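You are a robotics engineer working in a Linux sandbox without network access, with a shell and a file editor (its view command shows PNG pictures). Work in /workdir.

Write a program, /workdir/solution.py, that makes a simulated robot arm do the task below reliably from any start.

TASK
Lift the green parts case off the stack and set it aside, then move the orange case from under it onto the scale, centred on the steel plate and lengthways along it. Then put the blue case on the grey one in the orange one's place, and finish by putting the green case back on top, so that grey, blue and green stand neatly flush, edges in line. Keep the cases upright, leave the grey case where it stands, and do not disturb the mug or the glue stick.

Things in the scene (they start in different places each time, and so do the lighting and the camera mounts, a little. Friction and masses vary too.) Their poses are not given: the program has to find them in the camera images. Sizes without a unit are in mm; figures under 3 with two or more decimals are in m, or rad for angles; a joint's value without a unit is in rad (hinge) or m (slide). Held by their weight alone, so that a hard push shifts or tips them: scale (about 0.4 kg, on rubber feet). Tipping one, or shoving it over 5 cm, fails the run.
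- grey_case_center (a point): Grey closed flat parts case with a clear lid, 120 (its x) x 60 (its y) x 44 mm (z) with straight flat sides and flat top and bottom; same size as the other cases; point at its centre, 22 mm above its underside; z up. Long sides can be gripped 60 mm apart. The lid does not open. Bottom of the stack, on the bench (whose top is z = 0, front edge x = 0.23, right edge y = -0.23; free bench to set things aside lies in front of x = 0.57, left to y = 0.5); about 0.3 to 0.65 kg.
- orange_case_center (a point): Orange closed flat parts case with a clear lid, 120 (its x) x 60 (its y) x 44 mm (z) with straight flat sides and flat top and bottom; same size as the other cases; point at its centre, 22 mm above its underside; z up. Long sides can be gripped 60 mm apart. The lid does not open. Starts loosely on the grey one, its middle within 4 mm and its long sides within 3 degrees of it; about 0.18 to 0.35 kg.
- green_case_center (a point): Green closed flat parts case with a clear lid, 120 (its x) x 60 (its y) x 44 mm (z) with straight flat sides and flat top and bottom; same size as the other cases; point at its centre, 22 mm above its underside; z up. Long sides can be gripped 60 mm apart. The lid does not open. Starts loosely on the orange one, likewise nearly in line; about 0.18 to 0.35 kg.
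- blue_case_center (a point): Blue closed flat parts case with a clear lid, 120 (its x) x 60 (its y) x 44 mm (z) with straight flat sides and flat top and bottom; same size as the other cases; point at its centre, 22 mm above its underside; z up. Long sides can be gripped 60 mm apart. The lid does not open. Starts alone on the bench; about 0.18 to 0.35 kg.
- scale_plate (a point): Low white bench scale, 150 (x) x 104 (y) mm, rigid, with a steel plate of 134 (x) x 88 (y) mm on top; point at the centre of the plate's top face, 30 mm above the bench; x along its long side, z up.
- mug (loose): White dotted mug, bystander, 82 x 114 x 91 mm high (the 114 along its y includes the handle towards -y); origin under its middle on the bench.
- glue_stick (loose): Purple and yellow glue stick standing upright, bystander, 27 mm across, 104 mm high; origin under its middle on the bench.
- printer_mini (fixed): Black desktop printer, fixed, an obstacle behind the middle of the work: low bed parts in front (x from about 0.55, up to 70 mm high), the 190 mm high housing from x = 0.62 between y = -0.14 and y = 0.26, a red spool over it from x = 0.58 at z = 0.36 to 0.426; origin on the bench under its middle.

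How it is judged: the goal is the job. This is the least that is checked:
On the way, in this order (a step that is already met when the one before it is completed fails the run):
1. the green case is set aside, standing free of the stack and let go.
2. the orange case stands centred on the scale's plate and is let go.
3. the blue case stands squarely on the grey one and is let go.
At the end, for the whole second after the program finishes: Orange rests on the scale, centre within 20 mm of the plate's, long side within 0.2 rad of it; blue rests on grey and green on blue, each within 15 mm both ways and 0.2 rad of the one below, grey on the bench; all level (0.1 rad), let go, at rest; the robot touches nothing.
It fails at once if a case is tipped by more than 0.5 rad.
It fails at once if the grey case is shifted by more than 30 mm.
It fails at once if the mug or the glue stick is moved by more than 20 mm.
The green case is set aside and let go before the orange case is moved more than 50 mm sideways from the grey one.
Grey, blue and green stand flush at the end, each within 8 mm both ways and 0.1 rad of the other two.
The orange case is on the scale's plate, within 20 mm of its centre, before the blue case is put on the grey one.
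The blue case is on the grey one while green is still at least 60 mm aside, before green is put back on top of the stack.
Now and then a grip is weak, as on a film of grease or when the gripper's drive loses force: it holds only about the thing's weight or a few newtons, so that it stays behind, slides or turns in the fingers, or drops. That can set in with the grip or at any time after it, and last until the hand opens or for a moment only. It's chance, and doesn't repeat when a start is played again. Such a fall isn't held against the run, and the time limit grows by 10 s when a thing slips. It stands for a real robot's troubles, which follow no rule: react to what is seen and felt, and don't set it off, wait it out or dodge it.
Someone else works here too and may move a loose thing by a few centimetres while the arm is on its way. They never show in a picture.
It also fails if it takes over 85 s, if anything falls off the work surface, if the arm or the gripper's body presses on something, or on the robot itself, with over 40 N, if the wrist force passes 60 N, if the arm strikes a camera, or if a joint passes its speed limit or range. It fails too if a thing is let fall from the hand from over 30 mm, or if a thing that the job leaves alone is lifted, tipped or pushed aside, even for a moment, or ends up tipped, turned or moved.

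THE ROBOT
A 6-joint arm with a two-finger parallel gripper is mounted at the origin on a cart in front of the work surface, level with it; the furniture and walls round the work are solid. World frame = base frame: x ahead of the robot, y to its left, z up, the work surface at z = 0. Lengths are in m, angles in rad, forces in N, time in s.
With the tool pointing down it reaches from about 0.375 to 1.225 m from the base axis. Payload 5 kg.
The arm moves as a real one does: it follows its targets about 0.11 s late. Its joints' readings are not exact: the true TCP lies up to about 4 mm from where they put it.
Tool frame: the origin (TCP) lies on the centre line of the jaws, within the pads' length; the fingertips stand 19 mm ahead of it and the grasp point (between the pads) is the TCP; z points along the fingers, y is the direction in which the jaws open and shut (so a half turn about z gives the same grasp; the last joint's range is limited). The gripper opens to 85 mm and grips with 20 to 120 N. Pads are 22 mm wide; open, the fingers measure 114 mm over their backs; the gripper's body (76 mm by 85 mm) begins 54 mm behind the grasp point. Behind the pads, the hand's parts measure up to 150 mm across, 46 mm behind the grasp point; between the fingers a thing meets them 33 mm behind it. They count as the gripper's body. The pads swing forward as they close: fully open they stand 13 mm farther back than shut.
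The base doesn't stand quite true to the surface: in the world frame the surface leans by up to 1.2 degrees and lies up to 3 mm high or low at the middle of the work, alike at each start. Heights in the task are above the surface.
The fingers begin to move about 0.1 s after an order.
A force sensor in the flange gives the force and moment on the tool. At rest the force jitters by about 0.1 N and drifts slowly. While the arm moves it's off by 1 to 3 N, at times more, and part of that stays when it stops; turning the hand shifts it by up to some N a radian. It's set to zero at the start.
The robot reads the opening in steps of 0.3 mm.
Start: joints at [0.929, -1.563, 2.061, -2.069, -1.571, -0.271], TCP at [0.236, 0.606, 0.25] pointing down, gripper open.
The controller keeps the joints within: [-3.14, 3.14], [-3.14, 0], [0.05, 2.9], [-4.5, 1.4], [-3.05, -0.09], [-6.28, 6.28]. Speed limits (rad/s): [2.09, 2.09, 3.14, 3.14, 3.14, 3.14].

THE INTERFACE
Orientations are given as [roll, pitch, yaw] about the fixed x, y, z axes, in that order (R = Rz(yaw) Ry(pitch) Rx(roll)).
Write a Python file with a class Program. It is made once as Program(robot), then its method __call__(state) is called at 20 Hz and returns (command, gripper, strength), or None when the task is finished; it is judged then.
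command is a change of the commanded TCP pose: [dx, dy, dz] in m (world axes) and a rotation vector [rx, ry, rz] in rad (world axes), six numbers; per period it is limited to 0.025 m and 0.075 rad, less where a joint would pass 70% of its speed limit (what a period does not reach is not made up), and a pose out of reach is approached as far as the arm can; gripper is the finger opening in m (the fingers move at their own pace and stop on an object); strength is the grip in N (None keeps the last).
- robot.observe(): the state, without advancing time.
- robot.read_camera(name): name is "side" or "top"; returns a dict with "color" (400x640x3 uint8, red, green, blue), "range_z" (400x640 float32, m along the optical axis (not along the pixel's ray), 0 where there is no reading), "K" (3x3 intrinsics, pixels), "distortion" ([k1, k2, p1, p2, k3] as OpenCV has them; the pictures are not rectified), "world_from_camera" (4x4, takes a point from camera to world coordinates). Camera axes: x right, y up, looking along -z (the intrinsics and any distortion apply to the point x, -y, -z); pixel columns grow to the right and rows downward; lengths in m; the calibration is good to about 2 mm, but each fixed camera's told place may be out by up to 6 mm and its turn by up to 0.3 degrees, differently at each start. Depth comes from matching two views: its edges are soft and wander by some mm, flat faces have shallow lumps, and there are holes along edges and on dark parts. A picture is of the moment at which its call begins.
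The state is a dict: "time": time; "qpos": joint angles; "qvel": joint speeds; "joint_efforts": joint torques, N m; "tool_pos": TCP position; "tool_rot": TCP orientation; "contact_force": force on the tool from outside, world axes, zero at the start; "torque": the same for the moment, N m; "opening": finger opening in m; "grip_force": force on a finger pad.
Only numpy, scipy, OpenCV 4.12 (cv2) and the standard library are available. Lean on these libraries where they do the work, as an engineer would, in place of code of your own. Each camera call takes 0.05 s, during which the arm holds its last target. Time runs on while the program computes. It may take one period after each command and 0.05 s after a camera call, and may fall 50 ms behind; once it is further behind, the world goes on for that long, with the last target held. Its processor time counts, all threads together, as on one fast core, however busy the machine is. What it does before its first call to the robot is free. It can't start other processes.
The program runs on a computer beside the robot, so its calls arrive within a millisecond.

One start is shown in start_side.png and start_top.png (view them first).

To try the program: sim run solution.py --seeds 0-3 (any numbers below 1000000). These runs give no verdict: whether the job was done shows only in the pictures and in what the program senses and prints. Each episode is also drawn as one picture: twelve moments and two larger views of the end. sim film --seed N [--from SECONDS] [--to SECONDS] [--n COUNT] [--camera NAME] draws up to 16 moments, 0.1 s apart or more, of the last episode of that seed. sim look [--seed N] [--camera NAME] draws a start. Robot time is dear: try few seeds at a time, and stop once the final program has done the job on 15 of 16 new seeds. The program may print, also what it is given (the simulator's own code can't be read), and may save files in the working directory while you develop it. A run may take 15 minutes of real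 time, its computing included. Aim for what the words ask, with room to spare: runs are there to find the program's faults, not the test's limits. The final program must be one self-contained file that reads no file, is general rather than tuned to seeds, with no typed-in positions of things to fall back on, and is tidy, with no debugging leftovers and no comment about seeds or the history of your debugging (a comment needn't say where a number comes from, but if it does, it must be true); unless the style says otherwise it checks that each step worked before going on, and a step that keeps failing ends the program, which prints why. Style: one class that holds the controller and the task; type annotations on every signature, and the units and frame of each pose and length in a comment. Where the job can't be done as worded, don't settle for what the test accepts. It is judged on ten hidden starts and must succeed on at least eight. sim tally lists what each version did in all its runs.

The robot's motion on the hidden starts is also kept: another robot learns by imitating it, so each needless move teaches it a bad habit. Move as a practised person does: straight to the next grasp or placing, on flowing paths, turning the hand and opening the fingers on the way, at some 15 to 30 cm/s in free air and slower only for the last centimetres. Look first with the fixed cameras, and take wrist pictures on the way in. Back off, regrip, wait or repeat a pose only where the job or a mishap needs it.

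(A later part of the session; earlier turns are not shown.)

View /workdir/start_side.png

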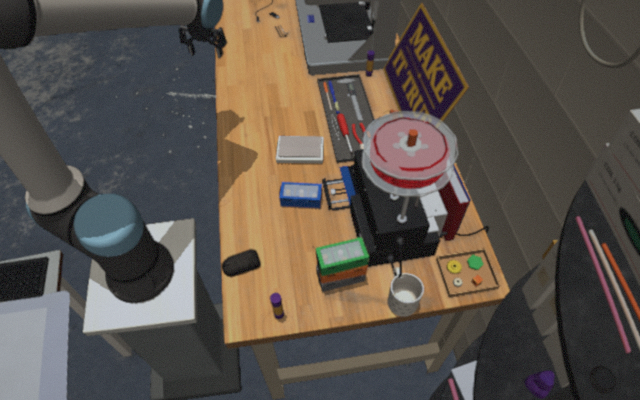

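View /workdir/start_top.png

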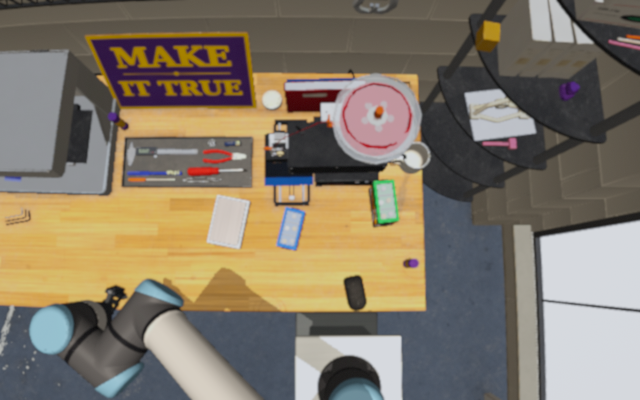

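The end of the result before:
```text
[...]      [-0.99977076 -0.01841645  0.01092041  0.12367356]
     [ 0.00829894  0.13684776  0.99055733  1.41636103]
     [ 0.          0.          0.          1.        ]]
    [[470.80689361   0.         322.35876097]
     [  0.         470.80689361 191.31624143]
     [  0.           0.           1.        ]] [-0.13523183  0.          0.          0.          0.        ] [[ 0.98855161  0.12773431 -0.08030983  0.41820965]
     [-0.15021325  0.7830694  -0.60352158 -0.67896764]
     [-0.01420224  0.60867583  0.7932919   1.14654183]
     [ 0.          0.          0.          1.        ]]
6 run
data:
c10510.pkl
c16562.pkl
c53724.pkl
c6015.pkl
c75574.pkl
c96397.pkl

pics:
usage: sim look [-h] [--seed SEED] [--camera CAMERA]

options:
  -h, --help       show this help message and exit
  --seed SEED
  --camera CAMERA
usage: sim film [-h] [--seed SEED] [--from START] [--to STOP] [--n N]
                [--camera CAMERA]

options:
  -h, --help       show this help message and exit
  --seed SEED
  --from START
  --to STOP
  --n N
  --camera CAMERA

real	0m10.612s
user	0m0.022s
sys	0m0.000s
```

```bash
cd /workdir; cat > ut.py <<'E'
import pickle,numpy as np,cv2,glob
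T=[53724,16562,75574,10510,96397,6015]
def load(i): return pickle.load(open(f'data/c{T[i]}.pkl','rb'))
def cloud(c):
    u,v=np.meshgrid(np.arange(640.),np.arange(400.))
    n=cv2.undistortPoints(np.stack([u,v],-1).reshape(-1,1,2),c['K'],c['distortion']).reshape(400,640,2)
    z=c['range_z']; p=np.stack([n[...,0]*z,-n[...,1]*z,-z],-1)
    M=c['world_from_camera']; P=p@M[:3,:3].T+M[:3,3]; P[z==0]=np.nan; return P
def proj(c,P):
    M=c['world_from_camera']; q=(P-M[:3,3])@M[:3,:3]; x=q[...,0]/-q[...,2]; y=q[...,1]/q[...,2]
    f=1+c['distortion'][0]*(x*x+y*y); K=c['K']; return np.stack([K[0,0]*x*f+K[0,2],K[1,1]*y*f+K[1,2]],-1)
E
cat > v1.py <<'E'
from ut import *
for name in('top','side'):
  rows=[]
  for i in range(6):
    c=load(i)['f'][0][name]; P=cloud(c)
    m=(P[...,0]>.25)&(P[...,0]<.55)&(P[...,1]>-.2)&(P[...,1]<.5)&(abs(P[...,2])<.02)
    Q=P[m]
    for k in range(5):
        A=np.c_[Q[:,0]-.45,Q[:,1]-.1,np.ones(len(Q))]; w=np.linalg.lstsq(A,Q[:,2],rcond=None)[0]; r=Q[:,2]-A@w; Q=Q[abs(r)<2.5*r.std()]
    print(name,i,w.round(4),r.std().round(4))
    h=cv2.applyColorMap(np.nan_to_num(np.clip((P[...,2]+.01)/.16,0,1)*255).astype('u1'),cv2.COLORMAP_TURBO); h[np.isnan(P[...,2])]=0
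    u,v=proj(c,np.array([.47,.12,0.03])).astype(int)
    s=(slice(v-100,v+100),slice(u-150,u+150)) if name=='top' else (slice(v-100,v+140),slice(u-150,u+150))
    rows.append(cv2.resize(np.hstack([c['color'][s][...,::-1],h[s]]),None,fx=3,fy=3,interpolation=cv2.INTER_CUBIC))
  cv2.imwrite(f'pics/{name}a.png',np.vstack(rows[:2]));cv2.imwrite(f'pics/{name}b.png',np.vstack([np.hstack([rows[2][:,:900],rows[3][:,:900]]),np.hstack([rows[4][:,:900],rows[5][:,:900]])]))
E
python3 v1.py
```

View /workdir/pics/topa.png

View /workdir/pics/sidea.png

View /workdir/pics/topb.png

View /workdir/pics/sideb.png

```text
top 0 [-0.003  -0.0073  0.0062] 0.0033
top 1 [-0.0029 -0.0035 -0.0005] 0.0034
top 2 [-0.0019 -0.0053 -0.0007] 0.0033
top 3 [-0.0051 -0.0097  0.0035] 0.0035
top 4 [-0.0004 -0.0064 -0.0028] 0.0033
top 5 [-0.0053 -0.0065 -0.0046] 0.0036
side 0 [-0.0009 -0.0039 -0.0002] 0.0032
side 1 [-0.009  -0.0073 -0.0033] 0.0032
side 2 [-0.0041 -0.0035  0.003 ] 0.0033
side 3 [-0.0039 -0.0115 -0.0066] 0.0034
side 4 [-0.0055 -0.0047  0.0062] 0.0031
side 5 [-0.0019 -0.0035  0.0051] 0.0032
```

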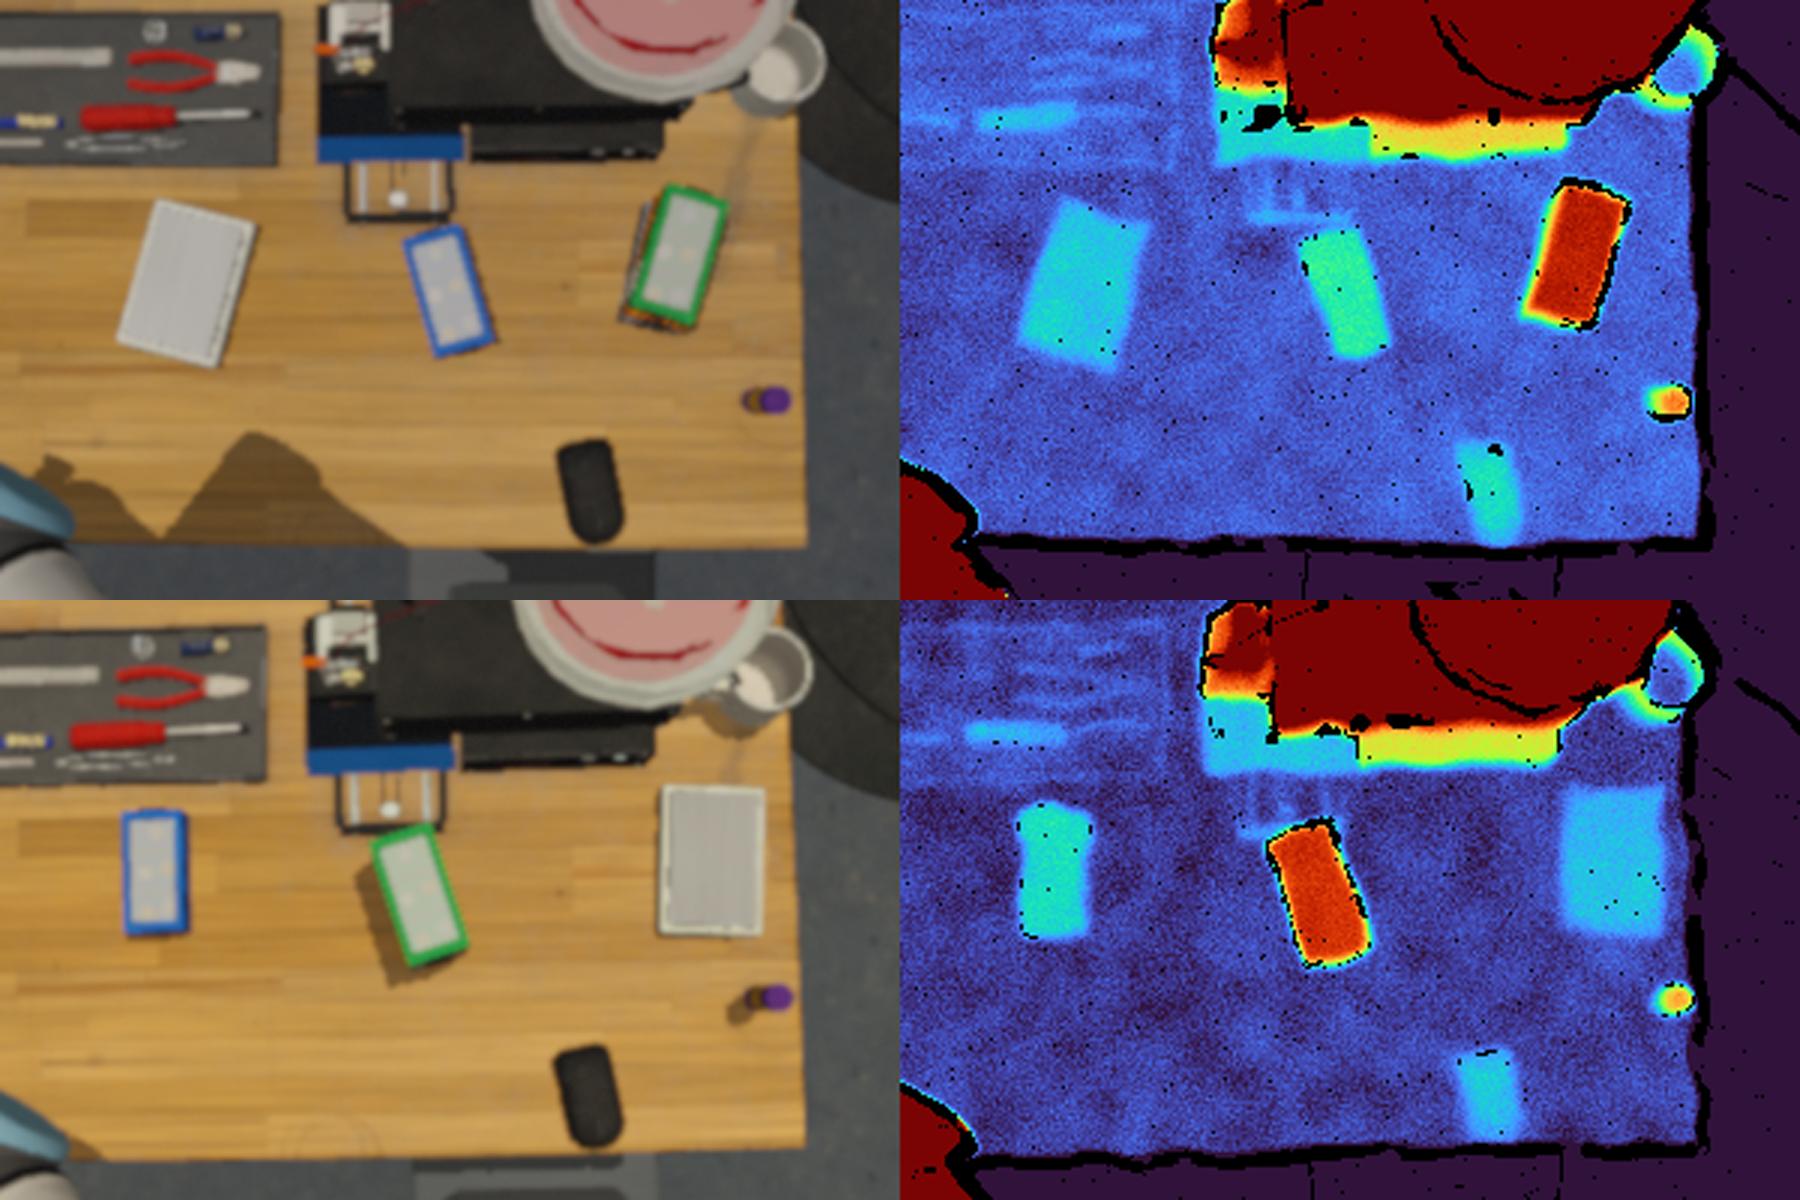

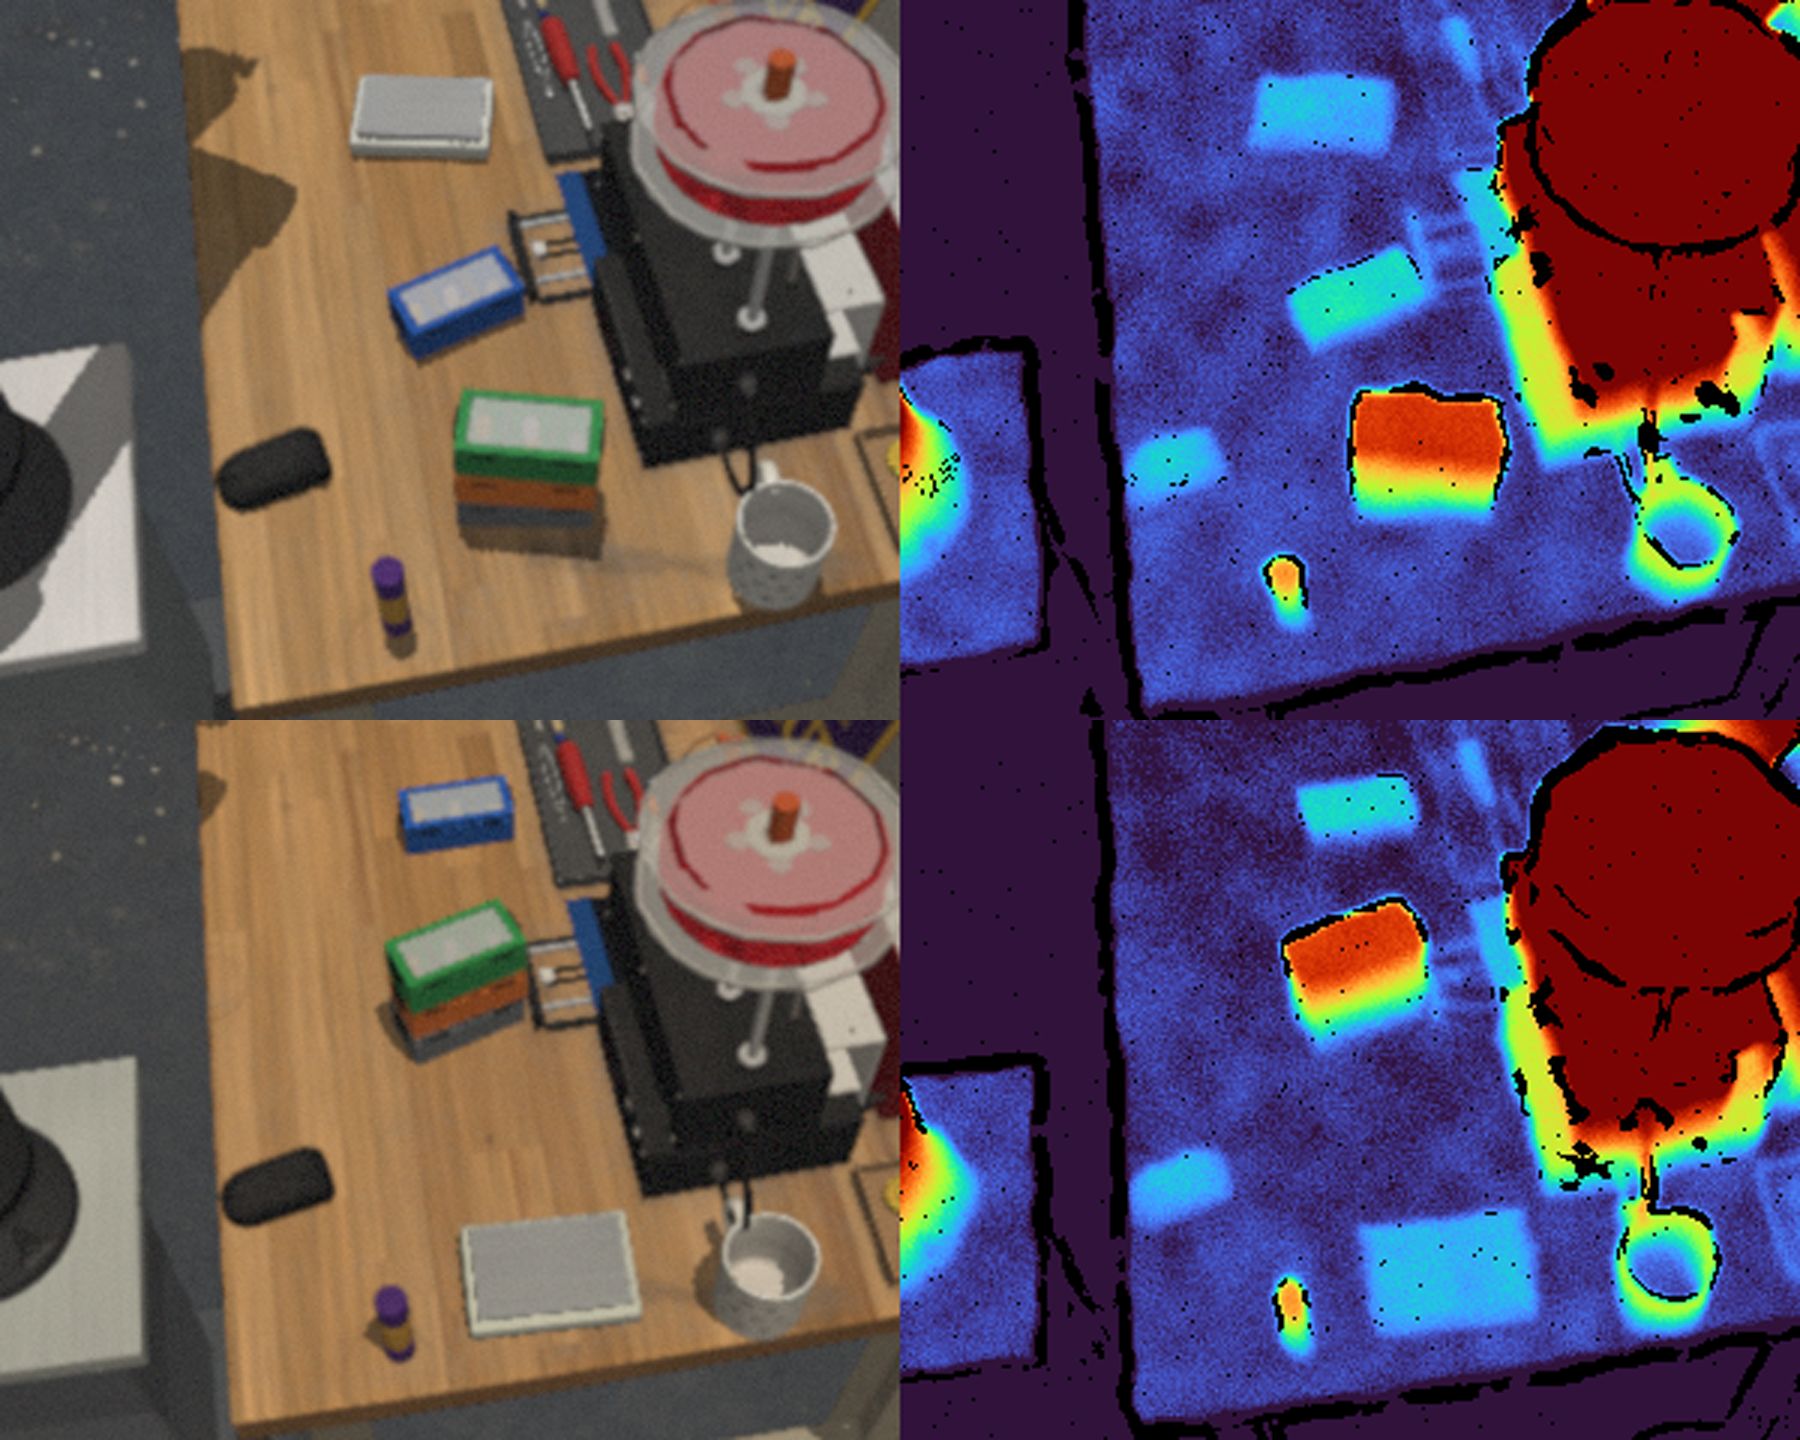

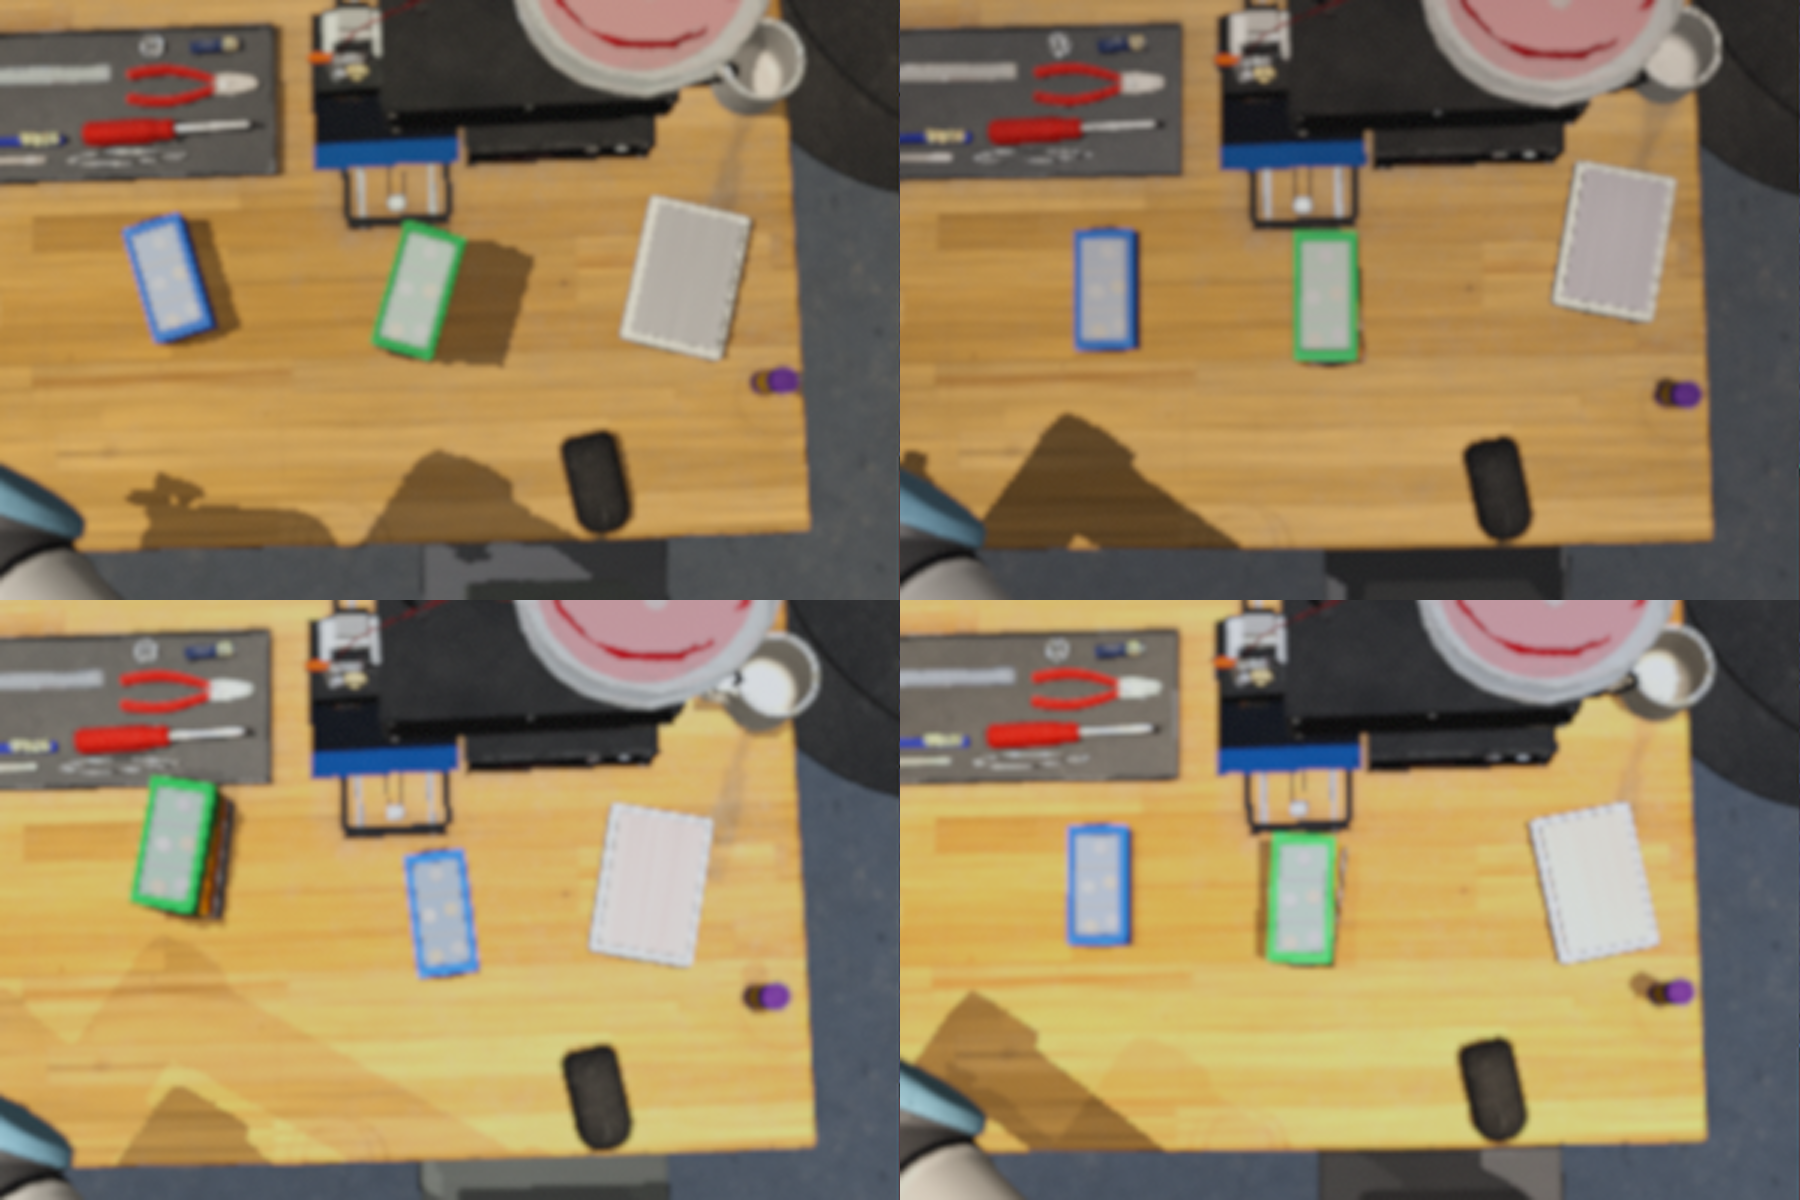

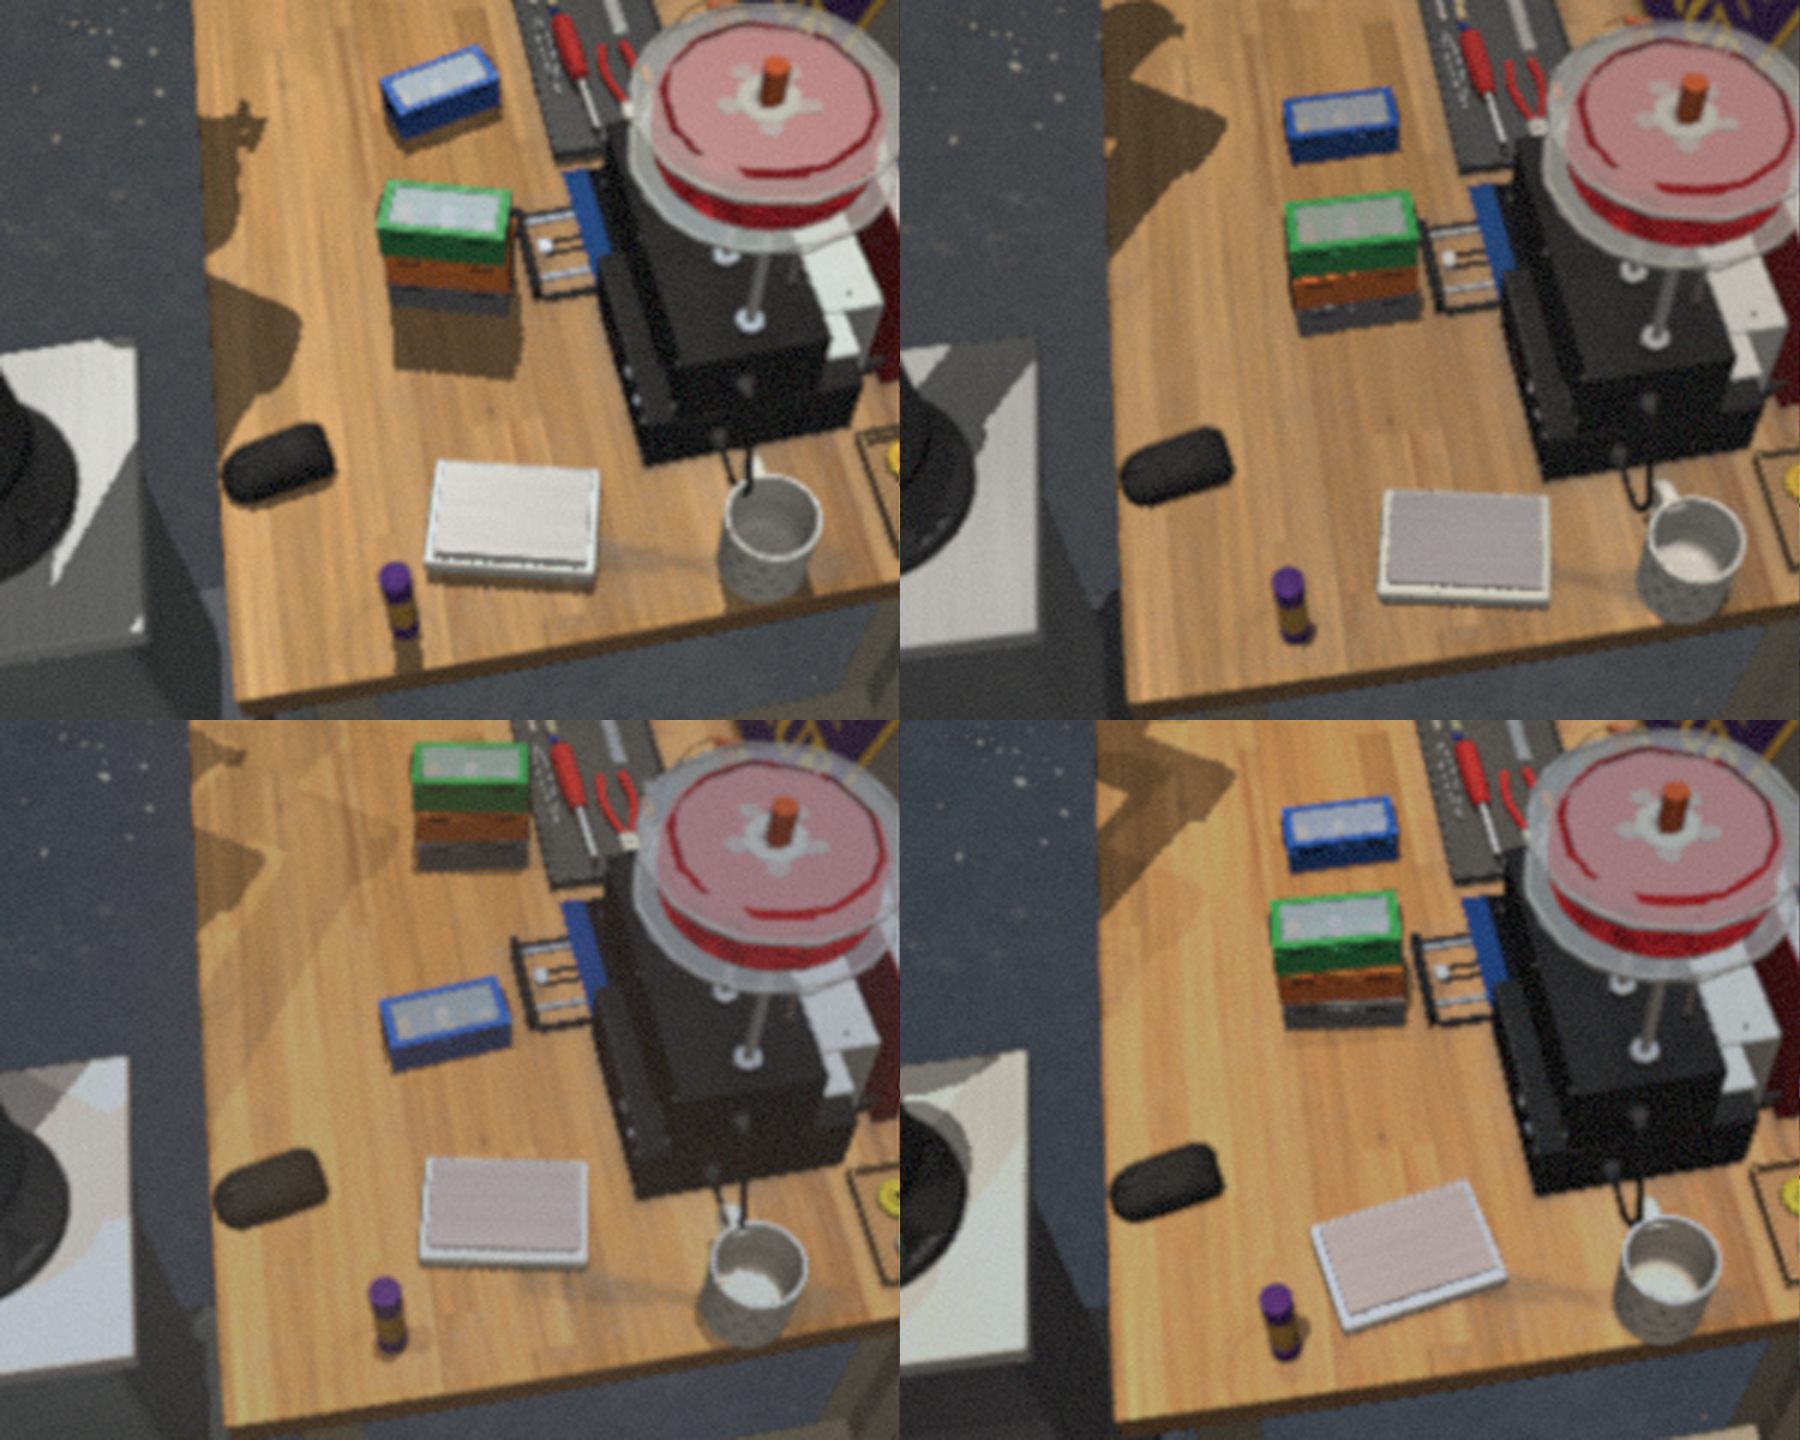

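```bash
cd /workdir; cat > v2.py <<'E'
from ut import *
np.set_printoptions(precision=4,suppress=True,linewidth=200)
out=[]
for i in range(6):
  row=[]
  for name in('top','side'):
    d=load(i); c=d['f'][0][name]; P=cloud(c)
    m=(P[...,0]>.25)&(P[...,0]<.55)&(P[...,1]>-.2)&(P[...,1]<.5)&(abs(P[...,2])<.02)
    Q=P[m]
    for k in range(5):
        A=np.c_[Q[:,0],Q[:,1],np.ones(len(Q))]; w=np.linalg.lstsq(A,Q[:,2],rcond=None)[0]; r=Q[:,2]-A@w; Q=Q[abs(r)<2.5*r.std()]
    H=P[...,2]-P[...,0]*w[0]-P[...,1]*w[1]-w[2]
    hsv=cv2.cvtColor(c['color'],cv2.COLOR_RGB2HSV)
    area=(P[...,0]>.25)&(P[...,0]<.6)&(P[...,1]>-.2)&(P[...,1]<.5)
    if name=='top':
        s=P[(H>.3)&(P[...,0]>.5)&(P[...,0]<.85)&(abs(P[...,1])<.2)]; print('spool',s.min(0),s.max(0))
    for nm,mk,h in(('g',(abs(hsv[...,0]-66.)<15)&(hsv[...,1]>90),.132),('b',(abs(hsv[...,0]-108.)<12)&(hsv[...,1]>90),.044),('s',(hsv[...,1]<60)&(hsv[...,2]>110),.03)):
        mk=(mk&area&(abs(H-h)<.014)).astype('u1'); n,l,st,_=cv2.connectedComponentsWithStats(cv2.dilate(mk,np.ones((3,3)))); k=1+st[1:,4].argmax()
        q=P[(l==k)&(mk>0)]; (cx,cy),(a,b),an=cv2.minAreaRect(q[:,:2].astype('f4')); an=np.radians(an+(90 if b>a else 0)); an=(an+np.pi/2)%np.pi-np.pi/2
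        print(i,name,nm,np.array([cx,cy,an,a,b,np.median(H[(l==k)&(mk>0)])]),np.median(hsv[(l==k)&(mk>0)],0))
        gx,gy=np.meshgrid(np.arange(-150,150)*.0006,np.arange(-110,110)*-.0006)
        X=cx+gx*np.cos(an)-gy*np.sin(an);Y=cy+gx*np.sin(an)+gy*np.cos(an)
        uv=proj(c,np.stack([X,Y,h+X*w[0]+Y*w[1]+w[2]],-1)).astype('f4')
        row.append(cv2.remap(c['color'],uv[...,0],uv[...,1],cv2.INTER_CUBIC)[...,::-1])
  out.append(np.hstack(row))
cv2.imwrite('pics/r.png',np.vstack(out))
E
python3 v2.py
```

View /workdir/pics/r.png

```text
spool [ 0.6007 -0.146   0.3102] [0.8166 0.0766 0.8571]
0 top g [ 0.5073 -0.0865 -0.2817  0.0521  0.1155  0.1258] [ 66.  160.5 138. ]
0 top b [0.48   0.1243 0.2991 0.1207 0.0563 0.039 ] [109.  136.5 161. ]
0 top s [ 0.4877  0.3843 -0.2714  0.1028  0.1493  0.0288] [ 20.  14. 178.]
0 side g [ 0.4992 -0.0936 -0.427   0.0563  0.1228  0.1271] [ 66. 139. 123.]
0 side b [0.4739 0.126  0.2584 0.1246 0.0696 0.0379] [110. 172. 141.]
0 side s [ 0.4811  0.3867 -0.2351  0.1087  0.1489  0.0275] [ 24.   6. 156.]
spool [ 0.5944 -0.1562  0.3003] [0.8268 0.0841 0.4603]
1 top g [0.4734 0.1512 0.2757 0.118  0.0564 0.1259] [ 62. 140. 159.]
1 top b [0.5064 0.412  0.04   0.1197 0.0616 0.04  ] [108. 153. 169.]
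1 top s [ 0.5085 -0.1396 -0.0667  0.1027  0.147   0.0291] [ 22.  28. 173.]
1 side g [0.4791 0.1438 0.2765 0.1224 0.0716 0.1275] [ 65.  143.  117.5]
1 side b [0.5155 0.4064 0.0383 0.1198 0.0721 0.0384] [109. 167. 140.]
1 side s [ 0.5163 -0.1508 -0.0536  0.1027  0.1484  0.0301] [ 23.  21. 145.]
spool [ 0.6028 -0.1428  0.3016] [0.8453 0.0787 0.8431]
2 top g [ 0.4742  0.1522 -0.293   0.0586  0.1182  0.1273] [ 65. 131. 164.]
2 top b [0.5035 0.4069 0.2827 0.1244 0.0633 0.0418] [108. 137. 186.]
2 top s [ 0.4893 -0.1164 -0.2588  0.1057  0.1513  0.0293] [ 18.  21. 179.]
2 side g [0.4807 0.1317 0.1513 0.1207 0.0529 0.1264] [ 66. 122. 105.]
2 side b [0.5011 0.4081 0.3291 0.131  0.0754 0.0401] [110.  148.  164.5]
2 side s [ 0.4899 -0.1129 -0.2659  0.1064  0.1503  0.0281] [ 21.  10. 209.]
spool [ 0.5976 -0.1383  0.3039] [0.849  0.0742 0.8555]
3 top g [ 0.4505  0.1443 -0.008   0.0531  0.0788  0.1256] [ 66. 127. 166.]
3 top b [0.485  0.3652 0.0127 0.1153 0.0584 0.0387] [108.  143.5 164. ]
3 top s [ 0.5284 -0.1465 -0.1818  0.1043  0.1513  0.0298] [  3.  15. 175.]
3 side g [0.4729 0.1501 0.0408 0.1178 0.072  0.1262] [ 66. 142. 134.]
3 side b [0.4919 0.3706 0.0418 0.1159 0.0678 0.0388] [110. 165. 124.]
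3 side s [ 0.5309 -0.1426 -0.1792  0.1009  0.1492  0.0294] [  7.  14. 158.]
spool [ 0.59   -0.1507  0.2982] [0.8485 0.1698 0.8592]
4 top g [ 0.5256  0.3764 -0.1734  0.0617  0.1198  0.1278] [ 68. 161. 188.]
4 top b [0.4599 0.1319 0.0911 0.1182 0.0558 0.0396] [106. 132. 213.]
4 top s [ 0.4818 -0.0788 -0.208   0.1019  0.1475  0.0274] [  4.   8. 214.]
4 side g [ 0.5272  0.37   -0.1373  0.0689  0.1156  0.1263] [ 62. 117. 141.]
4 side b [0.4634 0.1247 0.1009 0.1192 0.0689 0.0395] [111. 131. 157.]
4 side s [ 0.4865 -0.0856 -0.1869  0.1038  0.1477  0.0284] [  6.  14. 166.]
spool [ 0.5976 -0.1558  0.2983] [0.8479 0.076  0.8457]
5 top g [ 0.4546  0.1511 -0.4927  0.0505  0.1198  0.1261] [ 67. 124. 207.]
5 top b [ 0.4932  0.3758 -0.0087  0.06    0.1193  0.04  ] [107.  141.5 209. ]
5 top s [ 0.4852 -0.1299  0.153   0.1475  0.1054  0.0285] [ 42.   6. 214.]
5 side g [ 0.4647  0.1648 -0.0328  0.0725  0.1192  0.1272] [ 66.  141.  141.5]
5 side b [0.489  0.3758 0.0378 0.1205 0.075  0.038 ] [110.  167.5 154. ]
5 side s [ 0.4875 -0.1284  0.1817  0.1481  0.1059  0.0283] [  5.  25. 178.]
```

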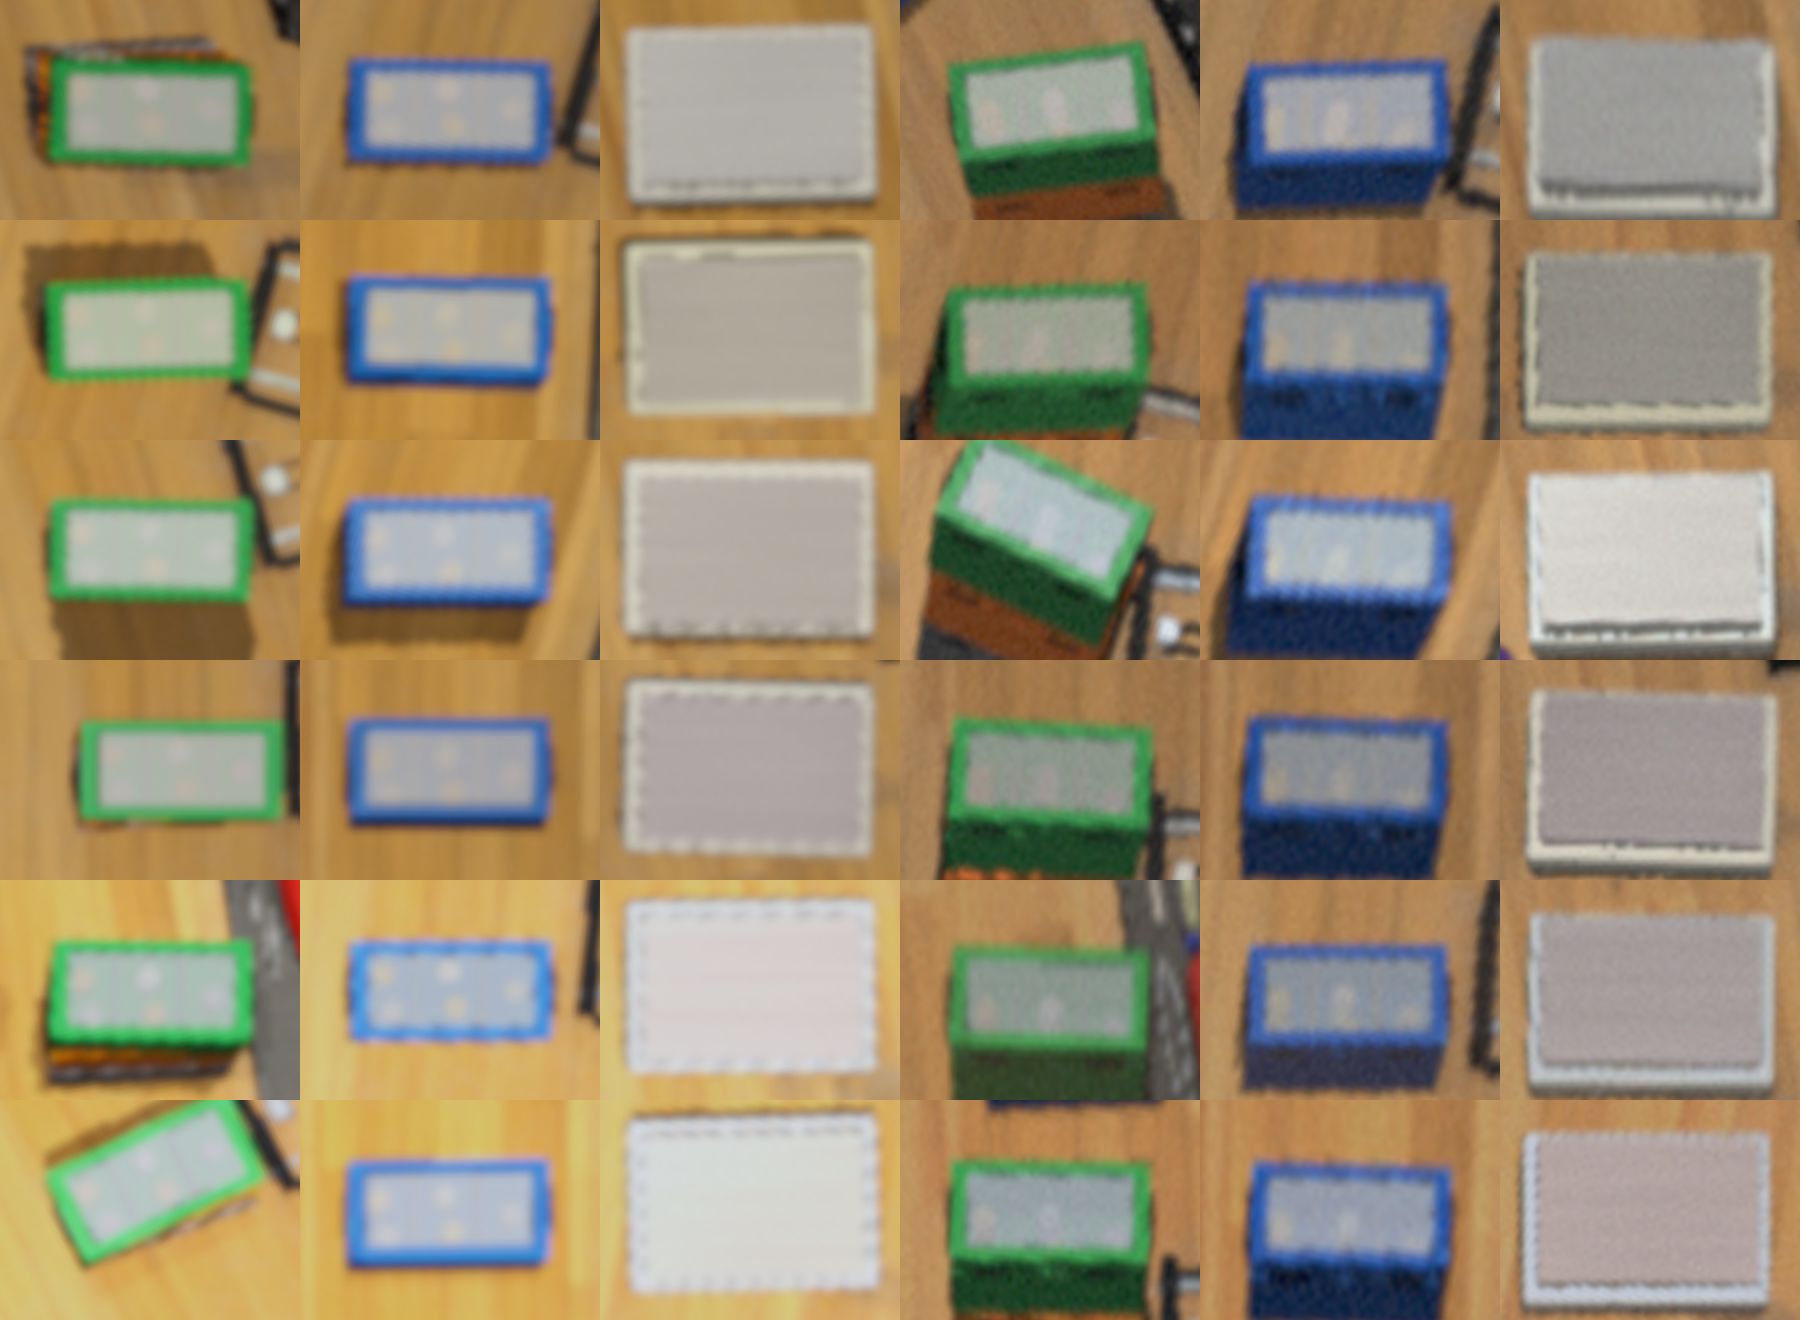

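```bash
cd /workdir; cat > explore.py <<'E'
import pickle, numpy as np
from scipy.spatial.transform import Rotation as R
class Program:
    def __init__(s, robot):
        s.r=robot; s.st=robot.observe(); s.cmd=np.r_[s.st['tool_pos'],s.st['tool_rot'][2]]; s.g=.085; s.log=[]; s.fr=[]; s.it=s.run(); s.tag=''
    def __call__(s, st):
        s.st=st; s.log.append((s.tag,s.cmd.copy(),st))
        try: p=next(s.it)
        except StopIteration:
            pickle.dump((s.log,s.fr),open('/workdir/data/ex.pkl','wb')); return None
        d=p-s.cmd; s.cmd=p.copy(); return [*d[:3],0,0,d[3]],s.g,60
    def snap(s,t): s.fr.append((t,s.r.observe(),{n:s.r.read_camera(n) for n in('top','side')}))
    def go(s,p,v=.2):
        a=s.cmd.copy(); p=np.array(p,float); n=int(max(np.linalg.norm((p-a)[:3])/v,.4)*20)
        for i in range(1,n+1): yield a+(p-a)*(1-np.cos(np.pi*i/n))/2
    def wait(s,n):
        for i in range(n): yield s.cmd
    def run(s):
        S=(.502,-.086,-.29);B=(.477,.125,.29);C=(.484,.386,-.26);A=(.35,.24,0)
        s.snap('start')
        for nm,a,ha,b,hb in(('g',S,.088,A,0),('o',S,.044,C,.03),('b',B,0,S,.044),('g2',A,0,S,.088)):
            s.tag='move'
            yield from s.go([a[0],a[1],.19,a[2]]); s.snap(nm+' over')
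            yield from s.go([a[0],a[1],ha+.075,a[2]]); s.snap(nm+' near')
            yield from s.go([a[0],a[1],ha+.027,a[2]],.1); yield from s.wait(4)
            s.tag='close'; s.g=0; yield from s.wait(16); s.snap(nm+' grip'); s.tag='lift'
            yield from s.go([a[0],a[1],.17,a[2]]); s.snap(nm+' up'); s.tag='carry'
            yield from s.go([(a[0]+b[0])/2,(a[1]+b[1])/2,.17,b[2]]); s.snap(nm+' mid')
            yield from s.go([b[0],b[1],.17,b[2]])
            yield from s.go([b[0],b[1],hb+.04,b[2]]); s.snap(nm+' hover'); s.tag='touch'
            yield from s.wait(4); f=s.st['contact_force'][2]
            while s.st['contact_force'][2]-f<4 and s.cmd[2]>hb+.015: yield s.cmd-[0,0,.001,0]
            s.tag='rest'; yield from s.wait(6); s.snap(nm+' down'); s.tag='open'; s.g=.085; yield from s.wait(12); s.tag='up'
            yield from s.go([b[0],b[1],.19,b[2]]); s.snap(nm+' left')
E
sim run explore.py --seeds 0; cat > v3.py <<'E'
from ut import *
np.set_printoptions(precision=4,suppress=True,linewidth=200)
log,fr=pickle.load(open('data/ex.pkl','rb'))
for t,c,s in log[60:260]: print(t,round(s['time'],2),c[:3],(s['tool_pos']-c[:3])*1000,s['contact_force'].round(1),s['torque'].round(2),round(s['opening'],4),round(s['grip_force'],1))
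for name in('top','side'):
    ims=[]
    for t,s,f in fr[1:]:
        c=f[name]; p=s['tool_pos'].copy()
        if 'mid' in t: p=np.array([.5,-.086,.05])
        u,v=proj(c,p); im=cv2.getRectSubPix(c['color'],(110,110),(u,v))[...,::-1]; im=cv2.resize(im,(240,240),interpolation=cv2.INTER_CUBIC); cv2.putText(im,t,(3,15),0,.6,(255,255,255),2); ims.append(im)
    cv2.imwrite(f'pics/e{name}.png',np.vstack([np.hstack(ims[i:i+8]) for i in range(0,32,8)]))
E
python3 v3.py; ls pics
```

View /workdir/pics/eside.png

View /workdir/pics/etop.png

```text
seed 0: stopped at 10.13 s: the force at the wrist passed 60 N (10.13 s)
  peaks (forces smoothed over 0.04 s; joint_speed as a share of its limit): {'wrist_N': 60.24, 'joint_speed': 0.36}
seed 0 drawn, picture: /workdir/pics/film_7_0.png
1 run
film_7_0.png
r.png
sidea.png
sideb.png
topa.png
topb.png
Traceback (most recent call last):
  File "/workdir/v3.py", line 3, in <module>
    log,fr=pickle.load(open('data/ex.pkl','rb'))
                       ~~~~^^^^^^^^^^^^^^^^^^^^
FileNotFoundError: [Errno 2] No such file or directory: 'data/ex.pkl'
```

```text
The path /workdir/pics/eside.png does not exist. Please provide a valid path.
```

```text
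The path /workdir/pics/etop.png does not exist. Please provide a valid path.
```

View /workdir/pics/film_7_0.png

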